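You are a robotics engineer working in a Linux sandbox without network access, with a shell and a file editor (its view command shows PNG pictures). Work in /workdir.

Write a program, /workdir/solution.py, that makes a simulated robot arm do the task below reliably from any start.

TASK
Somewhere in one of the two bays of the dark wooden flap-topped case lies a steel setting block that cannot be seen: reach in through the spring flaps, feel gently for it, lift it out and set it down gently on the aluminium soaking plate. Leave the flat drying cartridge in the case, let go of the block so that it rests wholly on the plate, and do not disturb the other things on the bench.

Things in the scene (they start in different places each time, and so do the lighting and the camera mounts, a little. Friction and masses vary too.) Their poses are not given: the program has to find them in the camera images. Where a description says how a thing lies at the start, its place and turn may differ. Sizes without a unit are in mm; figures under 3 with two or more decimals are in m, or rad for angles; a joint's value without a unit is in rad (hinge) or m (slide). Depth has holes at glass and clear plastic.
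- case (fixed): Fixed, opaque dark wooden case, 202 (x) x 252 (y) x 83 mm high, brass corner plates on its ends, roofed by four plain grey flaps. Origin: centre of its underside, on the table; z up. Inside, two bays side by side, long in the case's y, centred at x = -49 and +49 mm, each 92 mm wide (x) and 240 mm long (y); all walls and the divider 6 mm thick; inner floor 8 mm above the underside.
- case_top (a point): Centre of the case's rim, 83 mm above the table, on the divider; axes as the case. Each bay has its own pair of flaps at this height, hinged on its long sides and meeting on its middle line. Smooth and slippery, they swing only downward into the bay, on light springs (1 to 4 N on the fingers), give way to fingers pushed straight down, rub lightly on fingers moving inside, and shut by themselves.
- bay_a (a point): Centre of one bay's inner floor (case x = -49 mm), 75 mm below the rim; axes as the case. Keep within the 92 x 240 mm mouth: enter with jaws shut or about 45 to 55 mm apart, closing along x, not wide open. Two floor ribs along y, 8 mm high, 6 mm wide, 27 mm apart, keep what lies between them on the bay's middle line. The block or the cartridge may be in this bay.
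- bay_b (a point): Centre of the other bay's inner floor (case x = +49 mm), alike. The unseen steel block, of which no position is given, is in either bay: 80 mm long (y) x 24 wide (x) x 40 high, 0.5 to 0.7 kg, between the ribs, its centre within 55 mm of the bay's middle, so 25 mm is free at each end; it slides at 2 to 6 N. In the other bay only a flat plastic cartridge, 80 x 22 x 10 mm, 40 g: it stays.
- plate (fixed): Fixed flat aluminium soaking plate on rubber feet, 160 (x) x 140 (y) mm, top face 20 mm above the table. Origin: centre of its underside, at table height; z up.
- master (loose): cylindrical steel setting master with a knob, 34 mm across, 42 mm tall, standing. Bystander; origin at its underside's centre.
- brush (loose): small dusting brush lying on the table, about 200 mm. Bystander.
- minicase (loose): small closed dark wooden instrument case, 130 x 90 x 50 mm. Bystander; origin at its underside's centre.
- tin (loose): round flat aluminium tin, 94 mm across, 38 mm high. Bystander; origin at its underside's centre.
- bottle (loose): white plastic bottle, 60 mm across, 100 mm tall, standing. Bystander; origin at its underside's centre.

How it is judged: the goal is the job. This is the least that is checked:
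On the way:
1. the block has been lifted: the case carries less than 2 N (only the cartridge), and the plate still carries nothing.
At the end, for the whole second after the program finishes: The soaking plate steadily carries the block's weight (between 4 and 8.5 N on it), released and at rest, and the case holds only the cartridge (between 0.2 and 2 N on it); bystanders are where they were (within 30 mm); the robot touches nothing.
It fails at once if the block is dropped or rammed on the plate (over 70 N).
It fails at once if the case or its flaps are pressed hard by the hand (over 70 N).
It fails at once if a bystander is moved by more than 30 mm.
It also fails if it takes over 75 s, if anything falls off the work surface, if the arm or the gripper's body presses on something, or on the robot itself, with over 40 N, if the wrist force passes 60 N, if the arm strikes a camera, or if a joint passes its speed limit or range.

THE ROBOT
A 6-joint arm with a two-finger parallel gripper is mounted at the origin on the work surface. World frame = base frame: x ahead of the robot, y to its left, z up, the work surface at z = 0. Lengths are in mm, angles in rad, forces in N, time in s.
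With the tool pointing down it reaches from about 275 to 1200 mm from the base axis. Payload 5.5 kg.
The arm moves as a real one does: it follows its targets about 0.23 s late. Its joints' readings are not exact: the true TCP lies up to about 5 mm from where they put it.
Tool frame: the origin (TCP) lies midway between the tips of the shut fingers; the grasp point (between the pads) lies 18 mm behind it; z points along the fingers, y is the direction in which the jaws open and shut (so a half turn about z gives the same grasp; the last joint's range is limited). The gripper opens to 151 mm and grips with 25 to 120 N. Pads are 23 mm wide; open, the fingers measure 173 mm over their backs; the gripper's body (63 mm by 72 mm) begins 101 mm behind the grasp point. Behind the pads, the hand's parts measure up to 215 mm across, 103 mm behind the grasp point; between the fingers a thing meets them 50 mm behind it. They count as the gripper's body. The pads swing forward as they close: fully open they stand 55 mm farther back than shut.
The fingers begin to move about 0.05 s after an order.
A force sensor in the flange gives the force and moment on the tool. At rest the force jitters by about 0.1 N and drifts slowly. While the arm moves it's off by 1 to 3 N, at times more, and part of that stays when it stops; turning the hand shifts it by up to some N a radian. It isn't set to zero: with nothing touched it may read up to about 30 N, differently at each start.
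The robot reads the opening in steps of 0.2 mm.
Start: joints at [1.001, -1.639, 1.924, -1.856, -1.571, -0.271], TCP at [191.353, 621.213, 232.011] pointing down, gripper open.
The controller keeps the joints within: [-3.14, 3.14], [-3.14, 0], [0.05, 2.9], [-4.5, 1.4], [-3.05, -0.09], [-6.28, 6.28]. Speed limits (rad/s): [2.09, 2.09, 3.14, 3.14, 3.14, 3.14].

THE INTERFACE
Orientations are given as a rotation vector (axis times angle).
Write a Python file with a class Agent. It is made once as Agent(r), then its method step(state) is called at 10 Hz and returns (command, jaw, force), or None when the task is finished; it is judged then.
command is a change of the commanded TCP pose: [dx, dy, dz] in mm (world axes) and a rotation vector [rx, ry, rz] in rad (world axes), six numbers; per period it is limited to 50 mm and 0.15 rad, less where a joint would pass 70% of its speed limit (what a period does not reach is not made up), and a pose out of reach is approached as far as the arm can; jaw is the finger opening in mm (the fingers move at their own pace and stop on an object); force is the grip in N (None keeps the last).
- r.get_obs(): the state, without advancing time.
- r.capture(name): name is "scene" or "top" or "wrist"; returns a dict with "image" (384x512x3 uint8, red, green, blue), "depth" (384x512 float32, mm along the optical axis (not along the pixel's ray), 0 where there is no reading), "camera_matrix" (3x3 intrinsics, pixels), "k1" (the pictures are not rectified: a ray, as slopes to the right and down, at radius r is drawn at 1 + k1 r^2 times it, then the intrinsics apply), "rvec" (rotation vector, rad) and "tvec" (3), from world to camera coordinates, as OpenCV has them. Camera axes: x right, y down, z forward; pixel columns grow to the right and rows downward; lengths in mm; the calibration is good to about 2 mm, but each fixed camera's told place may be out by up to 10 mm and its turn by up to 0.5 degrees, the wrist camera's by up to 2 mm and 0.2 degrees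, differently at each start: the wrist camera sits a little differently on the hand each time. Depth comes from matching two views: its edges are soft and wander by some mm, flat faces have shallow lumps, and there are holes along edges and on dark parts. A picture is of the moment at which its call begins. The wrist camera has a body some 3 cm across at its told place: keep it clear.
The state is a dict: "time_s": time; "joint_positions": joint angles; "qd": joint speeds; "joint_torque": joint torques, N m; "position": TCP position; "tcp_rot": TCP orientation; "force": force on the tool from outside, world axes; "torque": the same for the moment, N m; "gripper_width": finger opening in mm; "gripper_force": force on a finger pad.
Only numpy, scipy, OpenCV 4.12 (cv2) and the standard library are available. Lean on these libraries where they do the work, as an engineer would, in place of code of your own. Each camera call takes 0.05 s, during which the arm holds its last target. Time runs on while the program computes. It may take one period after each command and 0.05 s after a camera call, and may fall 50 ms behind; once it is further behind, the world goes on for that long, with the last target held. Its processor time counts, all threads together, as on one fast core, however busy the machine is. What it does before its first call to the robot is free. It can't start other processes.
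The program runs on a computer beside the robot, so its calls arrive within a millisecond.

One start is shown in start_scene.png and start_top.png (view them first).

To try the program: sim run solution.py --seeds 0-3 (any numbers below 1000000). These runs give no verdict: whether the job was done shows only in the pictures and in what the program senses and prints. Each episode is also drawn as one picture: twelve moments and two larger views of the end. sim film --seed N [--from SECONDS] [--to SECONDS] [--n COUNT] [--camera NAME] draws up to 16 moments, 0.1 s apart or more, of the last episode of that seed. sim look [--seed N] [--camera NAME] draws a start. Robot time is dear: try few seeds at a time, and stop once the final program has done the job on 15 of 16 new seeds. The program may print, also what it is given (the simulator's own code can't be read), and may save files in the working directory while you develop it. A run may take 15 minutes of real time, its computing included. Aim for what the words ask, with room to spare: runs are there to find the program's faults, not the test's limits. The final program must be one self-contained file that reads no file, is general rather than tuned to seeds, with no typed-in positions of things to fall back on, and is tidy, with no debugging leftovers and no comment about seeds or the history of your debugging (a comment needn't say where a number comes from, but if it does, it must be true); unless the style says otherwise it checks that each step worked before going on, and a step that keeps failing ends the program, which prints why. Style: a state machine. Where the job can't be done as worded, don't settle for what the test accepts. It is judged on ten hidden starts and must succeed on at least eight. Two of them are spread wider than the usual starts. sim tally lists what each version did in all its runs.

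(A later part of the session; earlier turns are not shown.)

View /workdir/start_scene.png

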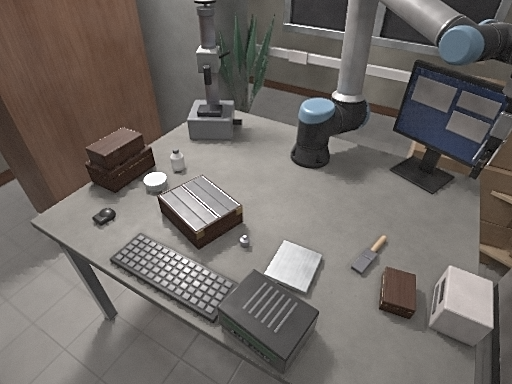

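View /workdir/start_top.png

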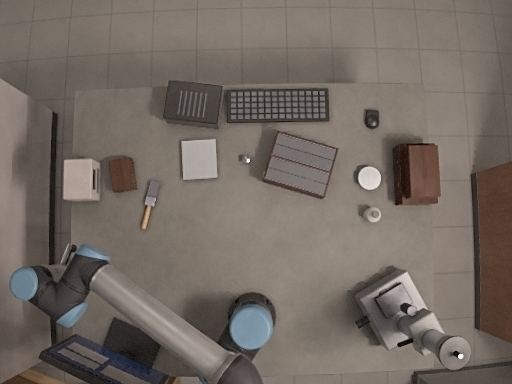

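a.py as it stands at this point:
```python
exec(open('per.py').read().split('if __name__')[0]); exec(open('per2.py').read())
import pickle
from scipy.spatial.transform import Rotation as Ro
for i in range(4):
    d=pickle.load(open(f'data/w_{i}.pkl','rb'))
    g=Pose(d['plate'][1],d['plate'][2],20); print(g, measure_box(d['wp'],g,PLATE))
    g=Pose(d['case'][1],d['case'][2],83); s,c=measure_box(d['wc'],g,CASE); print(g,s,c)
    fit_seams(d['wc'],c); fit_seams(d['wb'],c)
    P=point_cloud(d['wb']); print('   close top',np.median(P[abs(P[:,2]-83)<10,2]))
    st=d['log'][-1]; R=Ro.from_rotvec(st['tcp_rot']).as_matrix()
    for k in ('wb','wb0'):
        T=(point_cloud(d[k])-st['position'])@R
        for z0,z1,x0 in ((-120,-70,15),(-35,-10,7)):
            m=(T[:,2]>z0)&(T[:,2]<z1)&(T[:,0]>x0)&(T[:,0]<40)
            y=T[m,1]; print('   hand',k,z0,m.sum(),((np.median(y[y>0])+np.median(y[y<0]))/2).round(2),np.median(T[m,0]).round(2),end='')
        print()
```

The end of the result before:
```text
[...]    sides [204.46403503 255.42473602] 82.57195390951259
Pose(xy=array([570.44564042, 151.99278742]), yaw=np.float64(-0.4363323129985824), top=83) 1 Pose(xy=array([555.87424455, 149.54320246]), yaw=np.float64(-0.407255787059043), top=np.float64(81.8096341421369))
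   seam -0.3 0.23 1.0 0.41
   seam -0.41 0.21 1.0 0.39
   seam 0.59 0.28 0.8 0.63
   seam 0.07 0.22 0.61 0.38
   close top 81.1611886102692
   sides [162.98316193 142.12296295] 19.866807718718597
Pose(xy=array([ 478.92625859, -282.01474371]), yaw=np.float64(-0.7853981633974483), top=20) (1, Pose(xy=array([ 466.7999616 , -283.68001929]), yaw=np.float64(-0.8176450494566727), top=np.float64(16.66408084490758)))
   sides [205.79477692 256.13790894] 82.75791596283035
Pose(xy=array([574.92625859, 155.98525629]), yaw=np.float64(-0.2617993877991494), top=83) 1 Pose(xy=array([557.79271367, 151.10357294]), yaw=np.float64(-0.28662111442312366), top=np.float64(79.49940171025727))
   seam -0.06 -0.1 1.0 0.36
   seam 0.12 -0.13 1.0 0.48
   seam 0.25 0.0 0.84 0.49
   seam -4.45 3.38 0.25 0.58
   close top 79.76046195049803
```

```bash
cd /workdir; (cat mot.py; sed '/^if __name__/,$d' per.py; cat per2.py; cat <<'E'
class Agent(Base):
    name='c'
    def main(s):
        case,plate=[f[0] for f in survey(s.r.capture('top'))]
        yaw=case[2]+np.pi/2
        ex=np.array([np.cos(yaw),np.sin(yaw)])
        yield from s.move(np.r_[case[1]+35*ex,320],yaw,400); yield from s.wait(6)
        s.d['wc']=s.r.capture('wrist')
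        _,c=measure_box(s.d['wc'],Pose(case[1],case[2],83),CASE)
        print(c); s.d['case']=tuple(c)
        yaw=c.yaw+np.pi/2
        s.jaw=46
        for bay in(-49,49):
            s.tag='hover'
            at=lambda y,z,e=0: np.r_[c.xy+rot2(c.yaw)@[bay-e,y],c.top+z]
            yield from s.move(at(-28,20),yaw); yield from s.wait(6)
            sh=s.d[f'h{bay}']=s.r.capture('wrist'); fit_seams(sh,c)
            T=(point_cloud(sh)-s.st['position'])@s.R.as_matrix()
            y=T[(T[:,2]>-120)&(T[:,2]<-70)&(T[:,0]>15)&(T[:,0]<40),1]
            e=(np.median(y[y>0])+np.median(y[y<0]))/2; print('e',e)
            f0=s.st['force']; s.tag='down'
            yield from s.line(at(-28,-40,e),30)
            for cmd in s.line(at(-28,-60,e),8):
                yield cmd
                if np.linalg.norm(s.st['force']-f0)>12: break
            z=s.st['position'][2]-c.top; print('stop',z)
            yield from s.wait(4)
            z=max(z+3,-54)
            s.d[f'i{bay}']=s.r.capture('wrist')
            hit=False
            for y in(-28,28):
                s.tag='slide'
                yield from s.move(at(y,z,e),None,100); yield from s.wait(4)
                s.tag='pinch'
                for j in (36,30,27,24,21,18): 
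                    s.jaw=j; yield
                yield from s.wait(4)
                hit=s.st['gripper_width']>21
                if hit: break
                s.jaw=46; yield from s.wait(3)
            s.tag='lift'
            if hit: s.grip=60; yield from s.wait(4)
            yield from s.line(np.r_[s.p[:2],c.top+(45 if hit else 20)],40); yield from s.wait(6)
            if hit:
                s.d['held']=s.r.capture('wrist'); break
E
) > probe2.py; sim run probe2.py --seeds 0; cat > pl.py <<'E'
import pickle,sys,numpy as np
d=pickle.load(open(sys.argv[1],'rb')); xy,yaw,top=d['case']
R=np.array([[np.cos(yaw),-np.sin(yaw),0],[np.sin(yaw),np.cos(yaw),0],[0,0,1]]); o=np.r_[xy,top]
np.set_printoptions(suppress=True)
f0=None
for l in d['log']:
    if len(sys.argv)>2 and not float(sys.argv[2])<=l['time_s']<=float(sys.argv[3]): continue
    if l['tag'] in('','hover'): f0=l['force'];t0=l['torque']; continue
    if f0 is None: f0=l['force'];t0=l['torque']
    print(f"{l['time_s']:.1f} {l['tag']:6s}",((l['position']-o)@R).round(1),((l['force']-f0)@R).round(1),((l['torque']-t0)@R).round(2),round(l['gripper_width'],1),l['jaw'],round(l['gripper_force'],1))
E
python3 pl.py data/c_0.pkl
```

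```text
seed 0: ran (19.25 s, 0.5 s of it while the program computed)
  peaks (forces smoothed over 0.04 s; joint_speed as a share of its limit): {'wrist_N': 28.38, 'joint_speed': 0.33}
  printed:
    /workdir/probe2.py:149: RuntimeWarning: invalid value encountered in divide
      print('   seam', round(ic, 2), round(np.degrees(sl), 2), np.mean(np.abs(x - ic - sl * along) < 1).round(2), (1-strip.min(1)/np.median(strip,1)).mean().round(2))
       sides [203.31685638 253.67758942] 82.68474291927514
    Pose(xy=array([555.62144456, 150.12115198]), yaw=np.float64(-0.40595003917657735), top=np.float64(81.9355342278994))
       seam 1.39 0.26 0.95 nan
       seam 1.0 0.0 0.75 nan
    e 0.1023947030635064
    stop -53.79287210928683
seed 0 drawn, picture: /workdir/pics/film_13_0.png
1 run
5.7 down   [-49. -28.  20.] [-0.2  0.2  0.4] [ 0.02  0.   -0.01] 46.0 46 0.0
5.8 down   [-48.9 -27.9  19.1] [0.4 0.  0.3] [ 0.02 -0.   -0.01] 46.0 46 0.0
5.8 down   [-48.9 -28.   17.2] [ 0.2  0.2 -0.1] [ 0.03  0.01 -0.  ] 46.0 46 0.0
6.0 down   [-49.  -28.   14.7] [0.7 0.4 0.2] [ 0.01 -0.01  0.  ] 46.0 46 0.0
6.0 down   [-49. -28.  12.] [-0.1  0.2  0.1] [ 0.01  0.02 -0.  ] 46.0 46 0.0
6.2 down   [-49.  -28.    9.2] [0.  0.3 0.1] [ 0.02 -0.   -0.  ] 46.0 46 0.0
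6.2 down   [-49.  -28.    6.3] [-0.3 -0.1  0.1] [ 0.02 -0.   -0.01] 46.0 46 0.0
6.3 down   [-49.1 -28.    3.5] [-0.1  0.2  0.4] [ 0.03  0.01 -0.01] 46.0 46 0.0
6.5 down   [-49.  -28.    0.6] [-0.2  0.4 -0.1] [ 0.03  0.01 -0.  ] 46.0 46 0.0
6.5 down   [-49.  -28.   -2.3] [-0.3 -0.5 -0.2] [ 0.02  0.01 -0.  ] 46.0 46 0.0
6.7 down   [-49.  -27.9  -5.1] [0.3 0.1 0.9] [-0.01 -0.01 -0.  ] 46.0 46 0.7
6.8 down   [-48.9 -27.9  -7.8] [0.  0.1 1.9] [-0.04  0.04 -0.  ] 46.0 46 0.8
6.8 down   [-48.8 -27.9 -10.6] [0.8 0.4 2.4] [ 0.02 -0.06 -0.  ] 46.0 46 1.0
7.0 down   [-48.8 -27.9 -13.5] [-0.   0.1  2.6] [ 0.03 -0.09 -0.01] 46.0 46 1.1
7.0 down   [-48.8 -27.9 -16.3] [ 0.5 -0.2  2.5] [ 0.02 -0.12 -0.02] 46.0 46 1.1
7.2 down   [-48.8 -27.9 -19.1] [0.3 0.5 2.6] [ 0.01 -0.13 -0.01] 46.0 46 1.2
7.2 down   [-48.8 -27.9 -22.1] [0.1 0.3 1.3] [ 0.02 -0.13 -0.02] 46.0 46 1.2
7.3 down   [-48.9 -27.9 -24.9] [0.7 0.5 2.2] [ 0.01 -0.1  -0.01] 46.0 46 1.1
7.5 down   [-48.9 -27.9 -27.8] [0.2 0.5 1.5] [ 0.01 -0.09 -0.01] 46.0 46 1.0
7.5 down   [-48.9 -27.9 -30.6] [0.4 0.6 1.4] [ 0.02 -0.07 -0.01] 46.0 46 1.0
7.7 down   [-49.  -27.9 -33.6] [ 0.  -0.1  1.1] [ 0.02 -0.06 -0.01] 46.0 46 0.9
7.8 down   [-49.  -27.9 -36.4] [-0.3  0.3  0.9] [ 0.02 -0.05 -0.01] 46.0 46 0.8
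7.8 down   [-49.1 -28.  -38.6] [0.3 0.3 1. ] [ 0.02 -0.05 -0.01] 46.0 46 0.8
8.0 down   [-49.  -28.  -40.1] [0.1 0.4 0.9] [ 0.01 -0.03 -0.01] 46.0 46 0.8
8.1 down   [-49.  -27.9 -41.1] [0.1 0.7 0.6] [ 0.02 -0.04 -0.  ] 46.0 46 0.8
8.2 down   [-49.  -27.9 -42. ] [-0.1  0.3  1. ] [ 0.02 -0.03 -0.01] 46.0 46 0.7
8.2 down   [-49.  -27.9 -42.9] [ 0.2 -0.1  1.2] [ 0.   -0.02 -0.  ] 46.0 46 0.7
8.3 down   [-49.  -27.9 -43.7] [-0.1 -0.3  1.4] [ 0.01 -0.02 -0.01] 46.0 46 0.7
8.4 down   [-49.  -28.  -44.5] [-0.2  0.2  1.2] [ 0.02 -0.03 -0.  ] 46.0 46 0.7
8.6 down   [-49.  -28.  -45.3] [-0.   0.2  0.6] [ 0.02 -0.03 -0.02] 46.0 46 0.7
8.7 down   [-49.  -28.  -46.2] [ 0.3 -0.3  0.5] [ 0.02 -0.02 -0.01] 46.0 46 0.7
8.8 down   [-49.  -27.9 -46.9] [0.2 0.4 0.6] [ 0.03 -0.02 -0.01] 46.0 46 0.7
8.8 down   [-49.  -27.9 -47.7] [-0.1  0.3  0.4] [ 0.02 -0.03 -0.01] 46.0 46 0.7
8.9 down   [-49.  -28.  -48.6] [-0.5 -0.1  0.7] [ 0.01 -0.01 -0.  ] 46.0 46 0.7
9.1 down   [-49.  -27.9 -49.3] [ 0.6 -0.4  1.3] [-0.   -0.24 -0.01] 46.0 46 1.2
9.2 down   [-48.7 -27.9 -49.9] [ 1.9 -0.   2.5] [-0.02 -0.55  0.  ] 46.0 46 1.8
9.2 down   [-48.5 -27.9 -50.6] [ 2.7 -0.   3.8] [-0.04 -0.88 -0.  ] 46.0 46 2.5
9.3 down   [-48.3 -27.8 -51.3] [4.2 0.1 4.6] [-0.04 -1.21 -0.  ] 46.0 46 3.3
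9.4 down   [-48.  -27.7 -51.9] [5.  0.  5.7] [-0.07 -1.55 -0.  ] 46.0 46 4.0
9.6 down   [-47.8 -27.7 -52.5] [ 6.3 -0.1  6.6] [-0.08 -1.88  0.  ] 46.0 46 4.8
9.7 down   [-47.5 -27.6 -53.2] [ 7.5 -0.6  8.1] [-0.1  -2.23  0.01] 46.0 46 5.6
9.8 down   [-47.3 -27.6 -53.8] [ 8.4 -0.7  9.1] [-0.13 -2.57  0.01] 46.0 46 6.4
9.8 down   [-47.1 -27.5 -54.4] [ 5.3 -1.2 16.7] [-0.5  -1.57 -0.  ] 46.0 46 11.2
9.9 down   [-47.  -27.5 -54.7] [ 1.6 -2.6 22.9] [-0.92 -0.49 -0.02] 45.9 46 15.2
10.1 down   [-46.9 -27.4 -54.8] [-0.5 -3.6 25.9] [-1.22  0.09 -0.07] 45.9 46 17.1
10.2 down   [-46.9 -27.4 -54.9] [-1.7 -4.  28. ] [-1.39  0.45 -0.09] 45.9 46 17.8
10.3 slide  [-46.8 -27.4 -54.8] [-1.3 -4.  27.3] [-1.34  0.3  -0.09] 45.9 46 17.8
10.4 slide  [-47.  -27.5 -54.6] [ 6.1 -0.2 10.8] [-0.13 -2.3  -0.07] 45.9 46 14.0
10.5 slide  [-47.3 -27.6 -53.6] [10.   0.8  1.5] [ 0.19 -3.34 -0.02] 45.9 46 5.4
10.6 slide  [-47.9 -27.8 -52.2] [6.9 0.5 0.9] [ 0.09 -2.18 -0.02] 46.0 46 3.7
10.7 slide  [-48.2 -27.8 -51.2] [4.9 0.5 0.6] [ 0.06 -1.5  -0.01] 46.0 46 2.7
10.8 slide  [-48.4 -27.9 -50.8] [3.6 0.2 0.2] [ 0.07 -1.28 -0.02] 46.0 46 2.4
10.9 slide  [-48.5 -27.8 -50.6] [3.7 0.6 0.5] [ 0.08 -1.23 -0.02] 46.0 46 2.4
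11.0 pinch  [-48.8 -27.9 -50.6] [ 0.5  0.4 -0.4] [ 0.01 -0.03 -0.01] 39.7 36 0.7
11.1 pinch  [-49.1 -28.  -50.8] [ 0.3 -0.  -0.1] [ 0.02  0.   -0.01] 30.8 30 0.6
11.2 pinch  [-49.1 -28.  -50.8] [ 0.2  0.2 -0.1] [ 0.02 -0.01 -0.  ] 27.1 27 0.5
11.3 pinch  [-49.1 -28.  -50.8] [ 0.1  0.2 -0.1] [ 0.02 -0.01 -0.01] 24.2 24 0.5
11.4 pinch  [-49.1 -28.  -50.7] [-0.   0.1  0.2] [ 0.01 -0.02 -0.01] 21.1 21 0.5
11.5 pinch  [-49.1 -28.  -50.8] [-0.1  0.3 -0.3] [ 0.02 -0.01 -0.  ] 18.2 18 0.5
11.6 pinch  [-49.1 -28.  -50.8] [-0.   0.1 -0.2] [ 0.01 -0.01  0.  ] 18.0 18 0.5
11.7 pinch  [-49.1 -27.9 -50.7] [ 0.1  0.1 -0.4] [ 0.03 -0.01 -0.01] 18.0 18 0.5
11.8 pinch  [-49.1 -27.9 -50.7] [0.3 0.4 0. ] [ 0.01 -0.01 -0.01] 18.0 18 0.5
11.9 pinch  [-49.1 -27.9 -50.7] [ 0.2  0.2 -0.2] [ 0.02 -0.   -0.01] 18.0 18 0.5
12.0 pinch  [-49.1 -28.  -50.7] [-0.1  0.1 -0.8] [ 0.01  0.06 -0.01] 24.4 46 0.5
12.1 pinch  [-49.1 -28.  -50.8] [-0.1 -0.1 -0.9] [ 0.    0.02 -0.  ] 40.2 46 0.5
12.2 pinch  [-48.6 -27.9 -50.5] [ 3.4 -0.   0.1] [-0.08 -1.12 -0.  ] 45.9 46 2.2
12.3 slide  [-48.6 -27.9 -50.5] [ 3.2 -0.5 -0.2] [-0.26 -1.18  0.01] 45.9 46 2.3
12.4 slide  [-48.6 -27.3 -50.5] [ 2.4 -1.7  1.1] [-0.59 -0.94  0.03] 45.9 46 2.2
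12.5 slide  [-48.6 -25.1 -50.5] [ 2.9 -1.3  1.5] [-0.58 -0.94  0.02] 45.9 46 2.2
12.6 slide  [-48.6 -20.7 -50.5] [ 2.8 -1.1  1.8] [-0.56 -0.86  0.02] 45.9 46 2.1
12.7 slide  [-48.6 -14.  -50.5] [ 2.6 -2.4  1.2] [-0.5  -0.81  0.03] 45.9 46 2.0
12.8 slide  [-48.6  -5.8 -50.5] [ 1.6 -1.1  1.1] [-0.43 -0.69  0.02] 46.0 46 1.8
12.9 slide  [-48.6   2.9 -50.5] [ 1.8 -1.1  0.7] [-0.4  -0.65  0.02] 46.0 46 1.7
13.0 slide  [-48.6  11.4 -50.5] [ 2.5 -1.4  1.1] [-0.36 -0.64  0.03] 46.0 46 1.7
13.1 slide  [-48.6  18.4 -50.5] [ 2.2 -0.1  0.6] [-0.36 -0.73  0.02] 46.0 46 1.9
13.2 slide  [-48.6  23.3 -50.5] [ 2.3 -0.9  1.7] [-0.39 -0.78  0.03] 46.0 46 2.0
13.3 slide  [-48.6  26.  -50.5] [ 2.9 -1.4  0.7] [-0.45 -0.84  0.03] 46.0 46 2.0
13.4 slide  [-48.6  27.2 -50.5] [ 2.4 -1.4  1.4] [-0.48 -0.86  0.04] 46.0 46 2.1
13.5 slide  [-48.6  27.7 -50.5] [ 2.3 -1.4  1.3] [-0.49 -0.86  0.03] 46.0 46 2.1
13.6 pinch  [-48.9  27.9 -50.6] [-0.1 -0.2 -0.1] [-0.   -0.01  0.  ] 39.7 36 0.7
13.7 pinch  [-49.1  28.  -50.8] [ 0.1 -0.1 -0. ] [-0.01 -0.02 -0.01] 30.8 30 0.6
13.8 pinch  [-49.1  28.  -50.7] [ 0.1 -0.4  0.1] [ 0.   -0.11 -0.02] 27.1 27 0.7
13.9 pinch  [-48.8  28.1 -50.6] [-0.9 -0.2  1.2] [ 0.01  0.2  -0.02] 24.2 24 1.2
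14.0 pinch  [-48.6  28.2 -50.3] [-0.3 -0.4  5.2] [-0.25  0.23 -0.  ] 22.6 21 26.6
14.1 pinch  [-48.6  28.2 -50.3] [-0.5 -0.6  6.7] [-0.28  0.14  0.01] 22.6 18 26.7
14.2 pinch  [-48.6  28.2 -50.3] [-0.2 -0.4  6.4] [-0.28  0.13  0.  ] 22.6 18 26.7
14.3 pinch  [-48.6  28.2 -50.3] [-0.2 -0.4  6.5] [-0.28  0.13 -0.  ] 22.6 18 26.7
14.4 pinch  [-48.6  28.2 -50.3] [-0.1 -0.6  6.3] [-0.28  0.15  0.  ] 22.6 18 26.7
14.5 pinch  [-48.6  28.2 -50.3] [-0.4 -0.4  6.4] [-0.28  0.14 -0.  ] 22.6 18 26.7
14.6 lift   [-48.3  28.4 -49.9] [-1.8 -1.2 13.3] [-0.63  0.75  0.02] 20.2 18 61.6
14.7 lift   [-48.2  28.4 -49.9] [-1.6 -1.7 13.4] [-0.62  0.75  0.02] 20.2 18 61.6
14.8 lift   [-48.2  28.4 -49.9] [-1.8 -1.7 13.1] [-0.64  0.74  0.  ] 20.2 18 61.6
14.9 lift   [-48.2  28.4 -49.9] [-1.9 -1.7 13.2] [-0.61  0.74  0.01] 20.2 18 61.6
15.0 lift   [-48.3  28.4 -49.9] [ 0.3 -0.1  7.5] [-0.02 -0.13  0.02] 20.2 18 61.5
15.1 lift   [-49.2  28.  -49.4] [ 3.   1.2 -8.2] [ 0.2  -1.46 -0.18] 20.0 18 62.8
15.2 lift   [-49.2  27.8 -47. ] [ 3.8 -0.2 -7.9] [-0.05 -1.53 -0.16] 20.0 18 62.9
15.3 lift   [-49.2  27.8 -43.5] [ 3.2  0.1 -7.7] [-0.05 -1.36 -0.13] 20.0 18 62.7
15.4 lift   [-49.4  27.8 -39.9] [ 0.1  0.1 -6.2] [-0.02 -0.01 -0.01] 20.0 18 62.6
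15.5 lift   [-49.6  27.8 -36.1] [ 0.4 -0.1 -6. ] [-0.04 -0.02 -0.01] 20.0 18 62.6
15.6 lift   [-49.6  27.8 -32.1] [ 0.8 -0.2 -5.9] [-0.02 -0.03 -0.01] 20.0 18 62.6
15.7 lift   [-49.6  27.8 -28.1] [ 0.2  0.4 -5.8] [-0.02 -0.04 -0.02] 20.0 18 62.6
15.8 lift   [-49.6  27.8 -24.2] [ 0.2  0.6 -6.6] [-0.03 -0.13 -0.04] 20.0 18 62.0
15.9 lift   [-49.6  27.8 -20.2] [ 0.1  0.5 -7.1] [-0.03  0.04 -0.04] 20.0 18 61.5
16.0 lift   [-49.6  27.8 -16.3] [-0.1  0.3 -6.3] [-0.04  0.03 -0.04] 20.0 18 61.5
16.1 lift   [-49.6  27.8 -12.3] [ 0.4  0.5 -6.7] [-0.03  0.03 -0.04] 20.0 18 61.5
16.2 lift   [-49.6  27.8  -8.3] [-0.2 -0.4 -6.9] [-0.09  0.2  -0.03] 20.0 18 61.6
16.3 lift   [-49.6  27.8  -4.3] [ 0.  -0.2 -6.7] [-0.02  0.19 -0.03] 20.0 18 61.6
16.4 lift   [-49.6  27.8  -0.2] [-0.4 -0.6 -6. ] [-0.02 -0.01 -0.02] 20.0 18 61.6
16.5 lift   [-49.6  27.8   3.7] [ 0.2  0.5 -6.1] [-0.01 -0.01 -0.  ] 20.0 18 61.6
16.6 lift   [-49.5  27.8   7.7] [-0.1 -0.  -6. ] [-0.02 -0.02  0.  ] 20.0 18 61.6
16.7 lift   [-49.6  27.8  11.7] [-0.5  0.4 -6.3] [-0.02 -0.    0.01] 20.0 18 61.6
16.8 lift   [-49.6  27.8  15.7] [ 0.3  0.5 -6.1] [-0.02 -0.   -0.  ] 20.0 18 61.6
16.9 lift   [-49.5  27.8  19.7] [ 0.8  0.6 -6.2] [-0.02  0.01 -0.03] 20.0 18 61.6
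17.0 lift   [-49.6  27.8  23.7] [ 0.1  0.  -6.3] [-0.02  0.01 -0.01] 20.0 18 61.6
17.1 lift   [-49.6  27.8  27.6] [ 0.4  0.7 -6.1] [-0.03  0.02  0.01] 20.0 18 61.6
17.2 lift   [-49.6  27.8  31.6] [ 0.4 -0.1 -6.8] [-0.03  0.01  0.01] 20.0 18 61.6
17.3 lift   [-49.6  27.8  35.6] [-0.6  0.  -6.6] [-0.03  0.01 -0.  ] 20.0 18 61.6
17.4 lift   [-49.6  27.8  39.5] [-0.4 -0.1 -6.3] [-0.03  0.01 -0.01] 20.0 18 61.6
17.5 lift   [-49.5  27.8  42.3] [-0.1 -0.  -6.4] [-0.04 -0.01 -0.  ] 20.0 18 61.6
17.6 lift   [-49.5  27.8  43.6] [-0.1  0.  -7.2] [-0.03  0.    0.  ] 20.0 18 61.6
17.7 lift   [-49.5  27.8  44.1] [-0.2  0.2 -6.8] [-0.03 -0.   -0.  ] 20.0 18 61.6
17.8 lift   [-49.6  27.8  44.3] [-0.3  0.5 -6.7] [-0.04  0.03 -0.  ] 20.0 18 61.6
17.9 lift   [-49.6  27.8  44.4] [-0.4  0.4 -6.7] [-0.03  0.02 -0.  ] 20.0 18 61.6
```

```bash
cd /workdir; cat > solution.py <<'E'
"""Find a hidden steel block in a flap-topped case by touch and set it on the soaking plate.

The top camera finds the case and the plate roughly; the wrist camera measures them.
In a bay the jaws straddle the middle line, above the ribs and the cartridge, and pinch:
only the block can stop them. A few more pinches find its end, and so its centre.

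Units: mm, rad, N, s.
"""
from collections import Counter, namedtuple
from enum import Enum, auto

import cv2
import numpy as np
from scipy.spatial.transform import Rotation
from scipy.stats import theilslopes

Box = namedtuple("Box", "name size_x size_y height")
Pose = namedtuple("Pose", "xy yaw top")  # centre, turn and height of a box's top face

# The things
CASE = Box("case", 202.0, 252.0, 83.0)
PLATE = Box("plate", 160.0, 140.0, 20.0)
BLOCK = Box("block", 24.0, 80.0, 40.0)
BAY_OFFSETS = (-49.0, 49.0)  # along the case's x
BAY_DEPTH = 75.0
BLOCK_RANGE = 55.0  # of its centre from the bay's middle
BLOCK_WEIGHT = (3.0, 9.5)  # with room for the sensor's error

# The robot
PERIOD = 0.1
REACH = (275.0, 1200.0)
ACCELERATION = 900.0
TURN_SPEED = 0.9
STIFFNESS = 15.0  # N/mm, roughly, of the arm pressing down
PAD_WIDTH = 23.0
JAW_OPEN, JAW_ENTER, JAW_STRADDLE, JAW_PINCH = 151.0, 46.0, 38.0, 15.0
GRIP_FEEL, GRIP_CARRY = 25.0, 45.0
HELD_WIDTH = (18.0, 27.0)  # the opening reads less than the block's width under load

# The plan
LOOK_HEIGHT, LOOK_AHEAD = 240.0, 35.0  # put a box in the part of the picture the hand leaves free
HOVER = 20.0  # fingertips above the flaps
ENTER_DEPTH = 43.0  # below the rim: fingertips beside the block, finger links clear of the hinges
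WORK_DEPTH = 52.0  # reachable only with the jaws narrowed
CARRY_HEIGHT = 200.0
PINCH_REACH = (BLOCK.size_y + PAD_WIDTH) / 2  # a pinch this near the block's centre meets it
SEARCH_SPOTS = (-BLOCK_RANGE / 2, BLOCK_RANGE / 2)
CENTRE_TOLERANCE = 5.0
FREE_LIMIT, BAY_LIMIT = 22.0, 12.0  # forces that stop a move
MAX_ATTEMPTS = 3
TIME_LIMIT = 73.0


class StepFailed(Exception):
    """A state's check did not hold."""


def require(condition, why):
    if not condition:
        raise StepFailed(why)


# ---------------------------------------------------------------- geometry

def rot2(yaw):
    return np.array([[np.cos(yaw), -np.sin(yaw)], [np.sin(yaw), np.cos(yaw)]])


def wrap(angle, period):
    return (angle + period / 2) % period - period / 2


def point_on(pose, x=0.0, y=0.0, z=0.0):
    """World point at (x, y, z) from the centre of a top face, in its axes."""
    return np.r_[pose.xy + rot2(pose.yaw) @ [x, y], pose.top + z]


def hand_rotation(yaw):
    """Fingers down, jaws closing along the x axis of a frame turned by yaw."""
    return Rotation.from_euler("xz", [np.pi, yaw + np.pi / 2])


def progress(duration, speed):
    """Share of a move done after each period, with a ramp at either end."""
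    cruise = max(1, int(np.ceil(duration / PERIOD)))
    ramp = int(np.ceil(speed / ACCELERATION / PERIOD))
    steps = np.convolve(np.ones(cruise), np.ones(ramp))
    return np.cumsum(steps) / steps.sum()


# ---------------------------------------------------------------- vision

def point_cloud(shot):
    """World points of all pixels that have a depth."""
    rows, cols = np.nonzero(shot["depth"] > 0)
    matrix = shot["camera_matrix"]
    drawn = (np.column_stack([cols, rows]) - matrix[:2, 2]) / np.diag(matrix)[:2]
    radius = np.linspace(0.0, 1.1, 200)
    stretch = 1.0 + shot["k1"] * radius ** 2
    rays = drawn / np.interp(np.hypot(*drawn.T), radius * stretch, stretch)[:, None]
    points = np.column_stack([rays, np.ones(len(rays))]) * shot["depth"][rows, cols, None]
    return (points - shot["tvec"]) @ cv2.Rodrigues(shot["rvec"])[0]


def table_height(points, xy):
    """Height at xy of the plane fitted to those points that lie on the table."""
    near = points[np.abs(points[:, 2]) < 30.0][::7]
    require(len(near) > 100, "the table is not in view")
    design = np.column_stack([near[:, :2], np.ones(len(near))])
    plane = np.array([0.0, 0.0, np.percentile(near[:, 2], 40)])
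    for band in (14.0, 10.0, 7.0, 7.0):
        keep = np.abs(near[:, 2] - design @ plane) < band
        plane = np.linalg.lstsq(design[keep], near[keep, 2], rcond=None)[0]
    return xy @ plane[:2] + plane[2]


class HeightMap:
    """Heights above the table on a grid, from a camera that sees the whole bench."""

    CELL = 6.0

    def __init__(self, shot):
        points = point_cloud(shot)
        radius = np.hypot(*points[:, :2].T)
        points = points[(radius > REACH[0] / 2) & (radius < REACH[1]) & (points[:, 2] > -40.0)]
        heights = points[:, 2] - table_height(points, points[:, :2])
        self.corner = points[:, :2].min(axis=0)
        cols, rows = np.round((points[:, :2] - self.corner) / self.CELL).astype(int).T
        sums = np.zeros((rows.max() + 1, cols.max() + 1, 2), np.float32)
        np.add.at(sums, (rows, cols), np.column_stack([heights, np.ones(len(heights))]))
        total, count = cv2.split(cv2.GaussianBlur(sums, (0, 0), 1.0))
        self.heights = np.where(count > 0.05, total / np.maximum(count, 0.05), np.nan)

    def candidates(self, box):
        """Poses, best first, of faces of the box's size and height that end on all four sides."""
        error = (self.heights - box.height) / box.height
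        level = np.exp(-0.5 * (error * box.height / (6.0 + 0.1 * box.height)) ** 2)
        other = np.clip(np.maximum(-0.5 - 2.0 * error, 2.0 * error - 2.0), 0.0, 1.0)
        maps = np.nan_to_num(np.dstack([level, other])).astype(np.float32)
        rows, cols = self.heights.shape
        side = int(np.hypot(rows, cols))
        nx, ny = (int((size - 8.0) / self.CELL) | 1 for size in (box.size_x, box.size_y))
        dx, dy = (round((size / 2 + 16.0) / self.CELL) for size in (box.size_x, box.size_y))
        best, turn = np.zeros((2, rows, cols), np.float32)
        for degrees in range(-90, 90, 5):
            warp = cv2.getRotationMatrix2D((cols / 2, rows / 2), degrees, 1.0)
            warp[:, 2] += (side - cols) / 2, (side - rows) / 2
            face, around = cv2.split(cv2.warpAffine(maps, warp, (side, side)))
            ends, flanks = cv2.blur(around, (3, ny)), cv2.blur(around, (nx, 3))
            clear = np.minimum(np.minimum(np.roll(ends, dx, 1), np.roll(ends, -dx, 1)),
                               np.minimum(np.roll(flanks, dy, 0), np.roll(flanks, -dy, 0)))
            score = cv2.warpAffine(cv2.blur(face, (nx, ny)) * clear, warp, (cols, rows),
                                   flags=cv2.WARP_INVERSE_MAP | cv2.INTER_LINEAR)
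            turn[score > best] = np.radians(degrees)
            best = np.maximum(best, score)
        found = []
        while len(found) < MAX_ATTEMPTS and best.max() > 0.25:
            col, row = cv2.minMaxLoc(best)[3]
            xy = self.corner + self.CELL * np.array([col, row])
            if np.linalg.norm(xy) > REACH[0]:
                found.append(Pose(xy, float(turn[row, col]), box.height))
            cv2.circle(best, (col, row), nx, 0, -1)
        return found


def measure_box(shot, guess, box):
    """Pose of the box's top face near a guess, in a wrist picture; its size is checked."""
    cell, half = 1.5, 140
    points = point_cloud(shot)
    points = points[np.abs(points[:, :2] - guess.xy).max(axis=1) < cell * half]
    level = points[np.abs(points[:, 2] - guess.top) < 12.0]
    middle = level[np.hypot(*(level[:, :2] - guess.xy).T) < 30.0]
    require(len(middle) > 50, f"nothing as high as the {box.name} where it should be")
    top = np.median(middle[:, 2])
    face = points[np.abs(points[:, 2] - top) < 6.0]
    cols, rows = np.round((face[:, :2] - guess.xy) / cell + half).astype(int).T
    mask = np.zeros((2 * half + 1, 2 * half + 1), np.uint8)
    mask[rows, cols] = 1
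    disc = cv2.getStructuringElement(cv2.MORPH_ELLIPSE, (7, 7))
    mask = cv2.morphologyEx(cv2.morphologyEx(mask, cv2.MORPH_CLOSE, disc), cv2.MORPH_OPEN, disc)
    outlines = cv2.findContours(mask, cv2.RETR_EXTERNAL, cv2.CHAIN_APPROX_SIMPLE)[0]
    require(outlines, f"no flat face where the {box.name} should be")
    outline = max(outlines, key=lambda o: cv2.pointPolygonTest(o, (half, half), True))
    centre, sides, degrees = cv2.minAreaRect(outline)
    sides, yaw = cell * np.array(sides), np.radians(degrees)
    if (sides[0] > sides[1]) != (box.size_x > box.size_y):
        sides, yaw = sides[::-1], yaw + np.pi / 2
    require(np.abs(sides - [box.size_x, box.size_y]).max() < 14.0,
            f"the face taken for the {box.name} measures {sides[0]:.0f} x {sides[1]:.0f} mm")
    return Pose(guess.xy + cell * (np.array(centre) - half), wrap(yaw, np.pi), top)


def fit_seam(shot, bay):
    """The bay's pose, corrected by the dark line along which its two flaps meet."""
    points = point_cloud(shot)
    local = np.abs((points[:, :2] - bay.xy) @ rot2(bay.yaw))
    flaps = points[np.all(local < [35.0, 100.0], axis=1) & (np.abs(points[:, 2] - bay.top) < 8.0)]
    require(len(flaps) > 500, "the flaps are not under the hand")
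    bay = bay._replace(top=np.median(flaps[:, 2]))
    across, along = np.arange(-9.0, 9.1, 0.25), np.arange(-100.0, 100.1, 4.0)
    grid = np.dstack(np.meshgrid(across, along)).reshape(-1, 2)
    world = np.column_stack([bay.xy + grid @ rot2(bay.yaw).T, np.full(len(grid), bay.top)])
    pixels = cv2.projectPoints(world, shot["rvec"], shot["tvec"], shot["camera_matrix"],
                               np.array([shot["k1"], 0.0, 0.0, 0.0]))[0]
    pixels = pixels.reshape(len(along), len(across), 2).astype(np.float32)
    grey = cv2.cvtColor(shot["image"], cv2.COLOR_RGB2GRAY).astype(np.float32)
    strip = cv2.GaussianBlur(cv2.remap(grey, pixels, None, cv2.INTER_LINEAR), (9, 1), 0)
    seen = strip.min(axis=1) < 0.9 * np.median(strip, axis=1)
    require(seen.sum() > 15, "the seam between the flaps is not visible")
    x, y = across[strip.argmin(axis=1)][seen], along[seen]
    slope, offset = theilslopes(x, y, method="joint")[:2]
    require(np.sum(np.abs(x - offset - slope * y) < 1.0) > 15, "the seam is not a straight line")
    return Pose(point_on(bay, offset)[:2], bay.yaw - np.arctan(slope), bay.top)


def hand_offset(shot, position, rotation):
    """How far along the jaws' axis the wrist camera sees the hand's middle from the TCP."""
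    x, y, z = rotation.inv().apply(point_cloud(shot) - position).T
    links = y[(x > 15.0) & (x < 40.0) & (z > -120.0) & (z < -70.0)]  # the outer links' near faces
    left, right = links[links < 0], links[links > 0]
    require(min(len(left), len(right)) > 200, "the wrist camera does not see the hand")
    return (np.median(left) + np.median(right)) / 2


# ---------------------------------------------------------------- motion

class Arm:
    """Moves of arm and jaws, as generators that yield one pose change per period."""

    def __init__(self, state):
        self.sense(state)
        self.target, self.target_rotation = self.position, self.rotation
        self.zero = state["force"]
        self.jaw, self.grip = JAW_OPEN, GRIP_FEEL

    def sense(self, state):
        self.state = state
        self.position = state["position"]
        self.rotation = Rotation.from_rotvec(state["tcp_rot"])

    @property
    def load(self):
        return self.state["force"] - self.zero

    @property
    def holding(self):
        return (self.state["gripper_force"] > GRIP_FEEL / 2
                and HELD_WIDTH[0] < self.state["gripper_width"] < HELD_WIDTH[1])

    def aim(self, position, rotation=None):
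        """The command that takes the target to a pose."""
        rotation = self.target_rotation if rotation is None else rotation
        change = np.r_[position - self.target, (rotation * self.target_rotation.inv()).as_rotvec()]
        self.target, self.target_rotation = np.array(position, float), rotation
        return change

    def wait(self, periods):
        for _ in range(periods):
            yield np.zeros(6)

    def mean_load(self, periods=3):
        total = np.zeros(3)
        for _ in range(periods):
            yield from self.wait(1)
            total += self.load
        return total / periods

    def tare(self):
        self.zero = self.zero + (yield from self.mean_load())

    def guarded(self, commands, limit):
        """Pass commands on, but stop where the arm is if the load passes the limit."""
        for command in commands:
            yield command
            load = np.linalg.norm(self.load)
            if load > limit:
                yield self.aim(self.position)
                yield from self.wait(3)
                raise StepFailed(f"the hand met {load:.0f} N at {self.position.round()}")

    def slide(self, goal, speed, limit):
        """Straight move; the arm still lags behind when it returns."""
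        start = self.target
        shares = progress(np.linalg.norm(goal - start) / speed, speed)
        yield from self.guarded((self.aim(start + s * (goal - start)) for s in shares), limit)

    def settle(self, limit, tolerance=1.0):
        for _ in range(15):
            if np.linalg.norm(self.position - self.target) < tolerance:
                return
            yield from self.guarded(self.wait(1), limit)
        # At rest in free space the arm is where its controller's target really is.
        self.target, self.target_rotation = self.position, self.rotation
        raise StepFailed("the arm did not reach its target")

    def travel(self, goal, yaw, speed=350.0):
        """Move through free space, swinging round the base, and come to rest."""
        start, end = (np.array([np.hypot(*p[:2]), np.arctan2(p[1], p[0]), p[2]])
                      for p in (self.target, goal))
        first = self.target_rotation
        turn = (hand_rotation(yaw) * first.inv()).as_rotvec()
        length = np.linalg.norm((end - start) * [1.0, max(start[0], end[0]), 1.0])

        def commands():
            for s in progress(max(length / speed, np.linalg.norm(turn) / TURN_SPEED), speed):
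                radius, bearing, z = start + s * (end - start)
                yield self.aim(np.array([radius * np.cos(bearing), radius * np.sin(bearing), z]),
                               Rotation.from_rotvec(s * turn) * first)

        yield from self.guarded(commands(), FREE_LIMIT)
        yield from self.settle(FREE_LIMIT, 0.4)

    def open_jaws(self, width):
        self.jaw, self.grip = width, GRIP_FEEL
        for _ in range(15):
            if abs(self.state["gripper_width"] - width) < 1.5:
                return
            yield from self.wait(1)
        raise StepFailed(f"the jaws did not reach {width:.0f} mm")

    def pinch(self):
        """Close slowly with the lightest grip; tell whether the block stopped the jaws."""
        self.grip = GRIP_FEEL
        for self.jaw in BLOCK.size_x + np.array([6.0, 2.0, -2.0]):
            yield from self.wait(1)
        self.jaw = JAW_PINCH
        yield from self.wait(2)
        return self.holding


# ---------------------------------------------------------------- the state machine

class State(Enum):
    SURVEY = auto()
    MEASURE_PLATE = auto()
    MEASURE_CASE = auto()
    ALIGN = auto()
    ENTER = auto()
    SEARCH = auto()
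    NEXT_BAY = auto()
    CENTRE = auto()
    GRIP = auto()
    LIFT = auto()
    BACK_OUT = auto()
    CARRY = auto()
    SET_DOWN = auto()
    RELEASE = auto()
    VERIFY = auto()
    DONE = auto()
    FAILED = auto()


# Where to go on when a state's check fails; a state not listed is simply tried again.
RECOVERY = {
    State.ALIGN: State.MEASURE_CASE,
    State.ENTER: State.BACK_OUT,
    State.SEARCH: State.BACK_OUT,
    State.NEXT_BAY: State.BACK_OUT,
    State.CENTRE: State.BACK_OUT,
    State.GRIP: State.SEARCH,
    State.LIFT: State.BACK_OUT,
    State.SET_DOWN: State.CARRY,
}


class Agent:
    """Each state is the method of its name: it yields commands and returns the next state."""

    def __init__(self, r):
        self.robot = r
        self.arm = None
        self.state = State.SURVEY
        self.failures = Counter()
        self.commands = self.run()
        self.guesses = {}
        self.case = self.plate = self.bay = None
        self.bay_index = 0
        self.empty_bays = 0
        self.span = None  # least and greatest place of the block's centre along the bay
        self.weight = None

    def step(self, state):
        if self.arm is None:
            self.arm = Arm(state)
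        self.arm.sense(state)
        if state["time_s"] > TIME_LIMIT:
            print(f"Gave up in {self.state.name}: out of time.")
            return None
        command = next(self.commands, None)
        return None if command is None else (command, float(self.arm.jaw), self.arm.grip)

    def run(self):
        while self.state not in (State.DONE, State.FAILED):
            try:
                self.state = yield from getattr(self, self.state.name.lower())()
            except StepFailed as why:
                self.failures[self.state] += 1
                if self.failures[self.state] < MAX_ATTEMPTS:
                    print(f"{self.state.name} failed: {why}.")
                    self.state = RECOVERY.get(self.state, self.state)
                else:
                    print(f"Gave up, {self.state.name} keeps failing: {why}.")
                    self.state = State.FAILED

    # -- finding the case and the plate

    def survey(self):
        yield from self.arm.wait(1)
        heights = HeightMap(self.robot.capture("top"))
        for box in (CASE, PLATE):
            self.guesses[box] = heights.candidates(box)
            require(self.guesses[box], f"the top camera does not show the {box.name}")
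        return State.MEASURE_PLATE

    def measure_plate(self):
        self.plate = yield from self.inspect(PLATE, self.guesses[CASE][0].yaw)
        return State.MEASURE_CASE

    def measure_case(self):
        self.case = yield from self.inspect(CASE, self.guesses[CASE][0].yaw)
        return State.ALIGN

    def inspect(self, box, yaw):
        """Measure the best guess for a box; one that fails goes to the back of the queue."""
        guesses = self.guesses[box]
        try:
            return (yield from self.look_at(guesses[0], box, yaw))
        except StepFailed:
            guesses.append(guesses.pop(0))
            raise

    def look_at(self, guess, box, yaw):
        self.arm.jaw = JAW_OPEN if self.arm.position[2] > CASE.height else self.arm.jaw
        view = point_on(guess._replace(yaw=yaw), y=LOOK_AHEAD, z=LOOK_HEIGHT)
        yield from self.arm.travel(view, yaw)
        yield from self.arm.open_jaws(JAW_OPEN)
        return measure_box(self.robot.capture("wrist"), guess, box)

    # -- feeling for the block

    def align(self):
        """Hover over a bay and put the hand's middle over the seam of its flaps."""
        arm = self.arm
        bay = self.case._replace(xy=point_on(self.case, BAY_OFFSETS[self.bay_index])[:2])
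        arm.jaw = JAW_ENTER
        yield from arm.travel(point_on(bay, y=SEARCH_SPOTS[0], z=HOVER), bay.yaw, 250.0)
        yield from arm.open_jaws(JAW_ENTER)
        yield from arm.tare()
        shot = self.robot.capture("wrist")
        bay = fit_seam(shot, bay)
        self.bay = bay._replace(xy=point_on(bay, -hand_offset(shot, arm.position, arm.rotation))[:2])
        return State.ENTER

    def enter(self):
        arm, spot = self.arm, SEARCH_SPOTS[0]
        yield arm.aim(point_on(self.bay, y=spot, z=HOVER), hand_rotation(self.bay.yaw))
        above_block = BLOCK.height - BAY_DEPTH + 8.0
        yield from arm.slide(point_on(self.bay, y=spot, z=above_block), 35.0, BAY_LIMIT)
        yield from arm.slide(point_on(self.bay, y=spot, z=-ENTER_DEPTH), 18.0, BAY_LIMIT)
        yield from arm.open_jaws(JAW_STRADDLE)
        yield from arm.slide(point_on(self.bay, y=spot, z=-WORK_DEPTH), 18.0, BAY_LIMIT)
        yield from arm.settle(BAY_LIMIT)
        return State.SEARCH

    def search(self):
        self.span = [-BLOCK_RANGE, BLOCK_RANGE]
        for spot in SEARCH_SPOTS:
            if (yield from self.feel_at(spot)):
                self.span = [max(self.span[0], spot - PINCH_REACH),
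                             min(self.span[1], spot + PINCH_REACH)]
                return State.CENTRE
            self.span[0] = spot + PINCH_REACH
        return State.NEXT_BAY

    def next_bay(self):
        self.bay_index = 1 - self.bay_index
        self.empty_bays += 1
        yield from self.leave_bay()
        if self.empty_bays == 2 * len(BAY_OFFSETS):
            print("Gave up: felt through both bays twice and found no block.")
            return State.FAILED
        return State.ALIGN

    def centre(self):
        """Halve the span with pinches at the block's end that is nearer the bay's middle."""
        while self.span[1] - self.span[0] > 2 * CENTRE_TOLERANCE:
            middle = np.mean(self.span)
            side = 1.0 if middle < 0 else -1.0
            met = yield from self.feel_at(middle + side * PINCH_REACH)
            self.span[0 if met == (side > 0) else 1] = middle
        return State.GRIP

    def feel_at(self, spot):
        arm = self.arm
        yield from arm.open_jaws(JAW_STRADDLE)
        yield from arm.slide(point_on(self.bay, y=spot, z=-WORK_DEPTH), 100.0, BAY_LIMIT)
        yield from arm.settle(BAY_LIMIT, 1.5)
        return (yield from arm.pinch())

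    def leave_bay(self):
        arm = self.arm
        yield from arm.open_jaws(JAW_STRADDLE)
        yield from arm.slide(np.r_[arm.target[:2], self.bay.top + HOVER], 80.0, 2 * FREE_LIMIT)
        yield from arm.settle(FREE_LIMIT, 5.0)

    def back_out(self):
        """Put down whatever is held and leave the bay, to start on it afresh."""
        arm = self.arm
        if arm.holding:
            yield from arm.slide(np.r_[arm.target[:2], self.bay.top - WORK_DEPTH + 3.0],
                                 20.0, 2 * FREE_LIMIT)
            yield from arm.slide(arm.target - [0.0, 0.0, 3.0], 4.0, 2 * FREE_LIMIT)
            yield from arm.wait(3)
        yield from self.leave_bay()
        return State.ALIGN

    # -- moving the block

    def grip(self):
        require((yield from self.feel_at(np.mean(self.span))), "the block is not between the jaws")
        self.arm.grip = GRIP_CARRY
        yield self.arm.aim(self.arm.target + [0.0, 0.0, 0.5])  # the pads swing forward under load
        yield from self.arm.wait(2)
        require(self.arm.holding, "the block slipped out of the jaws")
        return State.LIFT

    def lift(self):
        arm = self.arm
        yield from arm.slide(arm.target + [0.0, 0.0, 10.0], 20.0, FREE_LIMIT)
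        yield from arm.slide(arm.target + [0.0, 0.0, BAY_DEPTH], 50.0, FREE_LIMIT)
        yield from arm.settle(FREE_LIMIT)
        self.weight = -(yield from arm.mean_load())[2]
        require(arm.holding, "the block slipped out of the jaws")
        require(BLOCK_WEIGHT[0] < self.weight < BLOCK_WEIGHT[1],
                f"the hand carries {self.weight:.1f} N, which is not the block's weight")
        return State.CARRY

    def over_plate(self, gap):
        """TCP position that holds the block's underside a gap above the plate's centre."""
        return point_on(self.plate, z=BAY_DEPTH - WORK_DEPTH + gap)

    def carry(self):
        arm = self.arm
        require(arm.holding, "the block is no longer in the jaws")
        yield from arm.slide(np.r_[arm.target[:2], CARRY_HEIGHT], 150.0, FREE_LIMIT)
        yield from arm.travel(np.r_[self.plate.xy, CARRY_HEIGHT], self.bay.yaw, 250.0)
        yield from arm.slide(self.over_plate(25.0), 150.0, FREE_LIMIT)
        yield from arm.slide(self.over_plate(7.0), 30.0, FREE_LIMIT)
        yield from arm.settle(FREE_LIMIT, 0.4)
        require(arm.holding, "the block is no longer in the jaws")
        return State.SET_DOWN

    def set_down(self):
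        """Creep down until the plate takes the block's weight off the hand."""
        arm = self.arm
        yield from arm.tare()
        while True:
            while arm.load[2] < self.weight / 2:
                require(arm.target[2] > self.over_plate(-8.0)[2], "the block did not meet the plate")
                yield arm.aim(arm.target - [0.0, 0.0, 0.35])
            yield arm.aim(arm.target + [0.0, 0.0, 0.5])  # take back part of the arm's lag
            yield from arm.wait(2)
            support = (yield from arm.mean_load(2))[2]
            if support > self.weight / 2:
                break
        yield arm.aim(arm.target + [0.0, 0.0, (support - self.weight - 2.0) / STIFFNESS])
        yield from arm.wait(3)
        support = (yield from arm.mean_load(2))[2]
        require(0.7 * self.weight < support < self.weight + 10.0,
                f"the plate bears {support:.1f} N of a block of {self.weight:.1f} N")
        return State.RELEASE

    def release(self):
        arm = self.arm
        yield from arm.open_jaws(BLOCK.size_x + 4.0)
        yield from arm.open_jaws(JAW_ENTER)
        yield from arm.slide(self.over_plate(CASE.height), 120.0, FREE_LIMIT)
        return State.VERIFY

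    def verify(self):
        guess = Pose(self.plate.xy, self.bay.yaw, self.plate.top + BLOCK.height)
        block = yield from self.look_at(guess, BLOCK, self.bay.yaw)
        corners = np.array([point_on(block, sx * BLOCK.size_x / 2, sy * BLOCK.size_y / 2)[:2]
                            for sx in (-1, 1) for sy in (-1, 1)])
        overhang = np.abs((corners - self.plate.xy) @ rot2(self.plate.yaw))
        margin = np.min([PLATE.size_x / 2, PLATE.size_y / 2] - overhang)
        require(margin > 0.0, "the block overhangs the plate")
        print(f"Done: the block ({self.weight:.1f} N) rests {margin:.0f} mm inside the plate's edges.")
        return State.DONE
E
cat > devtail.py <<'E'


import pickle as _p, os as _os, time as _t
_Agent=Agent
_mb=measure_box
def measure_box(shot,g,box):
    r=_mb(shot,g,box); print(f'   {box.name} xy {r.xy.round(1)} yaw {np.degrees(r.yaw):.1f} top {r.top:.1f} guess err {(r.xy-g.xy).round()}'); return r
_fs=fit_seam
def fit_seam(shot,b):
    r=_fs(shot,b); print(f'   seam dx {((r.xy-b.xy)@rot2(b.yaw))[0]:.2f} dyaw {np.degrees(r.yaw-b.yaw):.2f} dz {r.top-b.top:.1f}'); return r
class _R:
    def __init__(s,r): s.r=r; s.shots=[]
    def capture(s,n):
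        c=s.r.capture(n); s.shots.append((n,c)); return c
class Agent(_Agent):
    def __init__(s,r):
        super().__init__(_R(r)); s.log=[]; s.last=None; s.trace=[]
    def feel_at(s,spot):
        m=yield from super().feel_at(spot)
        l=s.arm.load; 
        print(f"   pinch {s.bay_index} y {spot:.1f} {m} w {s.arm.state['gripper_width']:.1f} gf {s.arm.state['gripper_force']:.1f} F {(l[:2]@rot2(s.bay.yaw)).round(1)} {l[2]:.1f}")
        return m
    def step(s,st):
        out=super().step(st)
        s.log.append(dict(st,tag=s.state.name,cmd=s.arm.target,load=s.arm.load,jaw=s.arm.jaw,bay=None if s.bay is None else tuple(s.bay)))
        if s.state!=s.last: s.trace.append(f"{s.state.name}@{st['time_s']:.1f}"); s.last=s.state
        if out is None:
            print('  ',' '.join(s.trace))
            pk={}
            for l in s.log: pk[l['tag']]=max(pk.get(l['tag'],0),np.linalg.norm(l['load']))
            print('   peaks',' '.join(f'{k}:{v:.0f}' for k,v in pk.items() if v>4))
            try:
                al=[l for l in s.log if l['tag']=='ALIGN'][-1]; lf=[l for l in s.log if l['tag']=='LIFT'][-3:]
                dt=(np.mean([l['torque'] for l in lf],0)-al['torque'])[:2]@rot2(s.bay.yaw)
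                sd=[l for l in s.log if l['tag']=='SET_DOWN'][-1]
                print(f"   span {np.round(s.span,1)} com offset {-1000*dt[0]/s.weight:.1f} contact gap {sd['position'][2]-s.over_plate(0)[2]:.1f} support {sd['load'][2]:.1f}")
            except Exception as e: print(e)
            name=f"/workdir/data/r_{int(s.log[0]['force'][0]*1000)%100000}.pkl"; print('  ',name)
            _p.dump(dict(log=s.log,shots=s.robot.shots),open(name,'wb'))
        return out
E
cat solution.py devtail.py > dev.py; sim run dev.py --seeds 0-2
```

```text
seed 0: ran (38.55 s, 0.3 s of it while the program computed)
  peaks (forces smoothed over 0.04 s; joint_speed as a share of its limit): {'wrist_N': 11.38, 'joint_speed': 0.23}
  printed:
       plate xy [ 638.6 -240.5] yaw 9.5 top 18.9 guess err [-7. -5.]
       case xy [554.4 149.3] yaw -23.8 top 81.9 guess err [-20.  -5.]
       seam dx 2.18 dyaw 0.23 dz -0.4
       pinch 0 y -27.5 False w 14.9 gf 0.5 F [-0.1  0.1] 0.2
       pinch 0 y 27.5 True w 22.6 gf 25.8 F [-1.4 -2. ] 5.1
       pinch 0 y -12.0 True w 21.8 gf 25.7 F [-1.9 -0.8] 5.8
       pinch 0 y -19.8 False w 14.9 gf 0.5 F [ 0. -0.] -0.1
       pinch 0 y 35.6 True w 22.6 gf 25.7 F [-1.4 -1.6] 5.0
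    CARRY failed: the arm did not reach its target.
    VERIFY failed: the arm did not reach its target.
       block xy [ 637.4 -239.2] yaw -23.5 top 58.6 guess err [-1.  1.]
    Done: the block (6.5 N) rests 28 mm inside the plate's edges.
       SURVEY@0.0 MEASURE_PLATE@0.1 MEASURE_CASE@4.5 ALIGN@6.8 ENTER@8.9 SEARCH@12.4 CENTRE@14.9 GRIP@17.7 LIFT@19.8 CARRY@22.6 SET_DOWN@29.6 RELEASE@33.2 VERIFY@34.3 DONE@37.2
       peaks SEARCH:5 CENTRE:7 GRIP:7 LIFT:7 CARRY:8 SET_DOWN:9 RELEASE:9 VERIFY:9 DONE:6
       span [31.8 39.5] com offset 0.2 contact gap 0.2 support 8.9
       /workdir/data/r_8053.pkl
seed 1: ran (45.24 s, 0.24 s of it while the program computed)
  peaks (forces smoothed over 0.04 s; joint_speed as a share of its limit): {'wrist_N': 9.46, 'joint_speed': 0.24}
  printed:
       plate xy [606.5 237.7] yaw -5.4 top 19.0 guess err [ -2. -17.]
       case xy [ 599.2 -187.2] yaw 6.0 top 81.7 guess err [  3. -16.]
       seam dx 1.06 dyaw 0.25 dz 0.1
       pinch 0 y -27.5 False w 14.9 gf 0.5 F [0.1 0.2] 0.2
       pinch 0 y 27.5 False w 14.9 gf 0.5 F [0.1 0. ] 0.1
       seam dx 0.73 dyaw 0.24 dz -0.0
       pinch 1 y -27.5 False w 14.9 gf 0.5 F [ 0.7 -0.4] 0.9
       pinch 1 y 27.5 True w 22.6 gf 26.0 F [ 0.1 -0.4] 3.8
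       pinch 1 y -12.0 True w 22.2 gf 25.9 F [-0.4  1.7] 5.6
       pinch 1 y -19.8 False w 14.9 gf 0.5 F [0.8 0.4] 0.2
       pinch 1 y 35.6 True w 22.6 gf 25.9 F [-0.  -0.4] 4.0
    CARRY failed: the arm did not reach its target.
    VERIFY failed: the arm did not reach its target.
       block xy [603.2 235. ] yaw 4.3 top 58.8 guess err [-3. -3.]
    Done: the block (5.4 N) rests 26 mm inside the plate's edges.
       SURVEY@0.0 MEASURE_PLATE@0.1 MEASURE_CASE@2.9 ALIGN@5.2 ENTER@7.4 SEARCH@10.8 NEXT_BAY@13.3 ALIGN@14.6 ENTER@16.2 SEARCH@19.7 CENTRE@22.2 GRIP@25.0 LIFT@27.1 CARRY@29.9 SET_DOWN@36.4 RELEASE@40.0 VERIFY@41.1 DONE@43.9
       peaks MEASURE_PLATE:5 MEASURE_CASE:4 CENTRE:6 GRIP:6 LIFT:6 CARRY:7 SET_DOWN:8 RELEASE:8 VERIFY:7 DONE:5
       span [31.8 39.5] com offset -4.4 contact gap 0.2 support 7.9
       /workdir/data/r_2372.pkl
seed 2: ran (48.13 s, 0.23 s of it while the program computed)
  peaks (forces smoothed over 0.04 s; joint_speed as a share of its limit): {'wrist_N': 9.16, 'joint_speed': 0.26}
  printed:
       plate xy [ 465.7 -283.7] yaw -46.5 top 16.2 guess err [-14.   2.]
       case xy [557.6 150.7] yaw -16.4 top 79.1 guess err [-18.  -8.]
       seam dx 0.73 dyaw 0.09 dz 0.8
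       pinch 0 y -27.5 False w 14.9 gf 0.5 F [-0.6 -0.5] 0.6
       pinch 0 y 27.5 False w 14.9 gf 0.5 F [-0.3 -0.5] 0.2
       seam dx 0.75 dyaw 0.00 dz 0.7
       pinch 1 y -27.5 True w 21.7 gf 25.7 F [-1.9 -0.9] 5.8
       pinch 1 y 36.0 True w 22.8 gf 25.7 F [-0.5 -1. ] 4.5
       pinch 1 y -47.2 False w 14.9 gf 0.5 F [0.3 0.1] 0.3
       pinch 1 y -37.4 False w 14.9 gf 0.5 F [ 0.1 -0.5] 0.0
       pinch 1 y 19.1 True w 22.8 gf 25.8 F [ 0.2 -1.2] 3.8
    CARRY failed: the arm did not reach its target.
    VERIFY failed: the arm did not reach its target.
       block xy [ 466.2 -282.7] yaw -17.1 top 56.0 guess err [0. 1.]
    Done: the block (6.6 N) rests 28 mm inside the plate's edges.
       SURVEY@0.0 MEASURE_PLATE@0.1 MEASURE_CASE@4.6 ALIGN@7.0 ENTER@9.2 SEARCH@12.6 NEXT_BAY@15.1 ALIGN@16.4 ENTER@18.0 SEARCH@21.5 CENTRE@22.2 GRIP@27.4 LIFT@29.5 CARRY@32.3 SET_DOWN@39.4 RELEASE@42.8 VERIFY@43.9 DONE@46.8
       peaks SEARCH:6 CENTRE:6 GRIP:5 LIFT:8 CARRY:8 SET_DOWN:13 RELEASE:9 VERIFY:7 DONE:6
       span [14.1 24. ] com offset 1.2 contact gap 1.2 support 9.0
       /workdir/data/r_99400.pkl
seed 0 drawn, picture: /workdir/pics/film_16_0.png
seed 1 drawn, picture: /workdir/pics/film_16_1.png
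seed 2 drawn, picture: /workdir/pics/film_16_2.png
3 run
```

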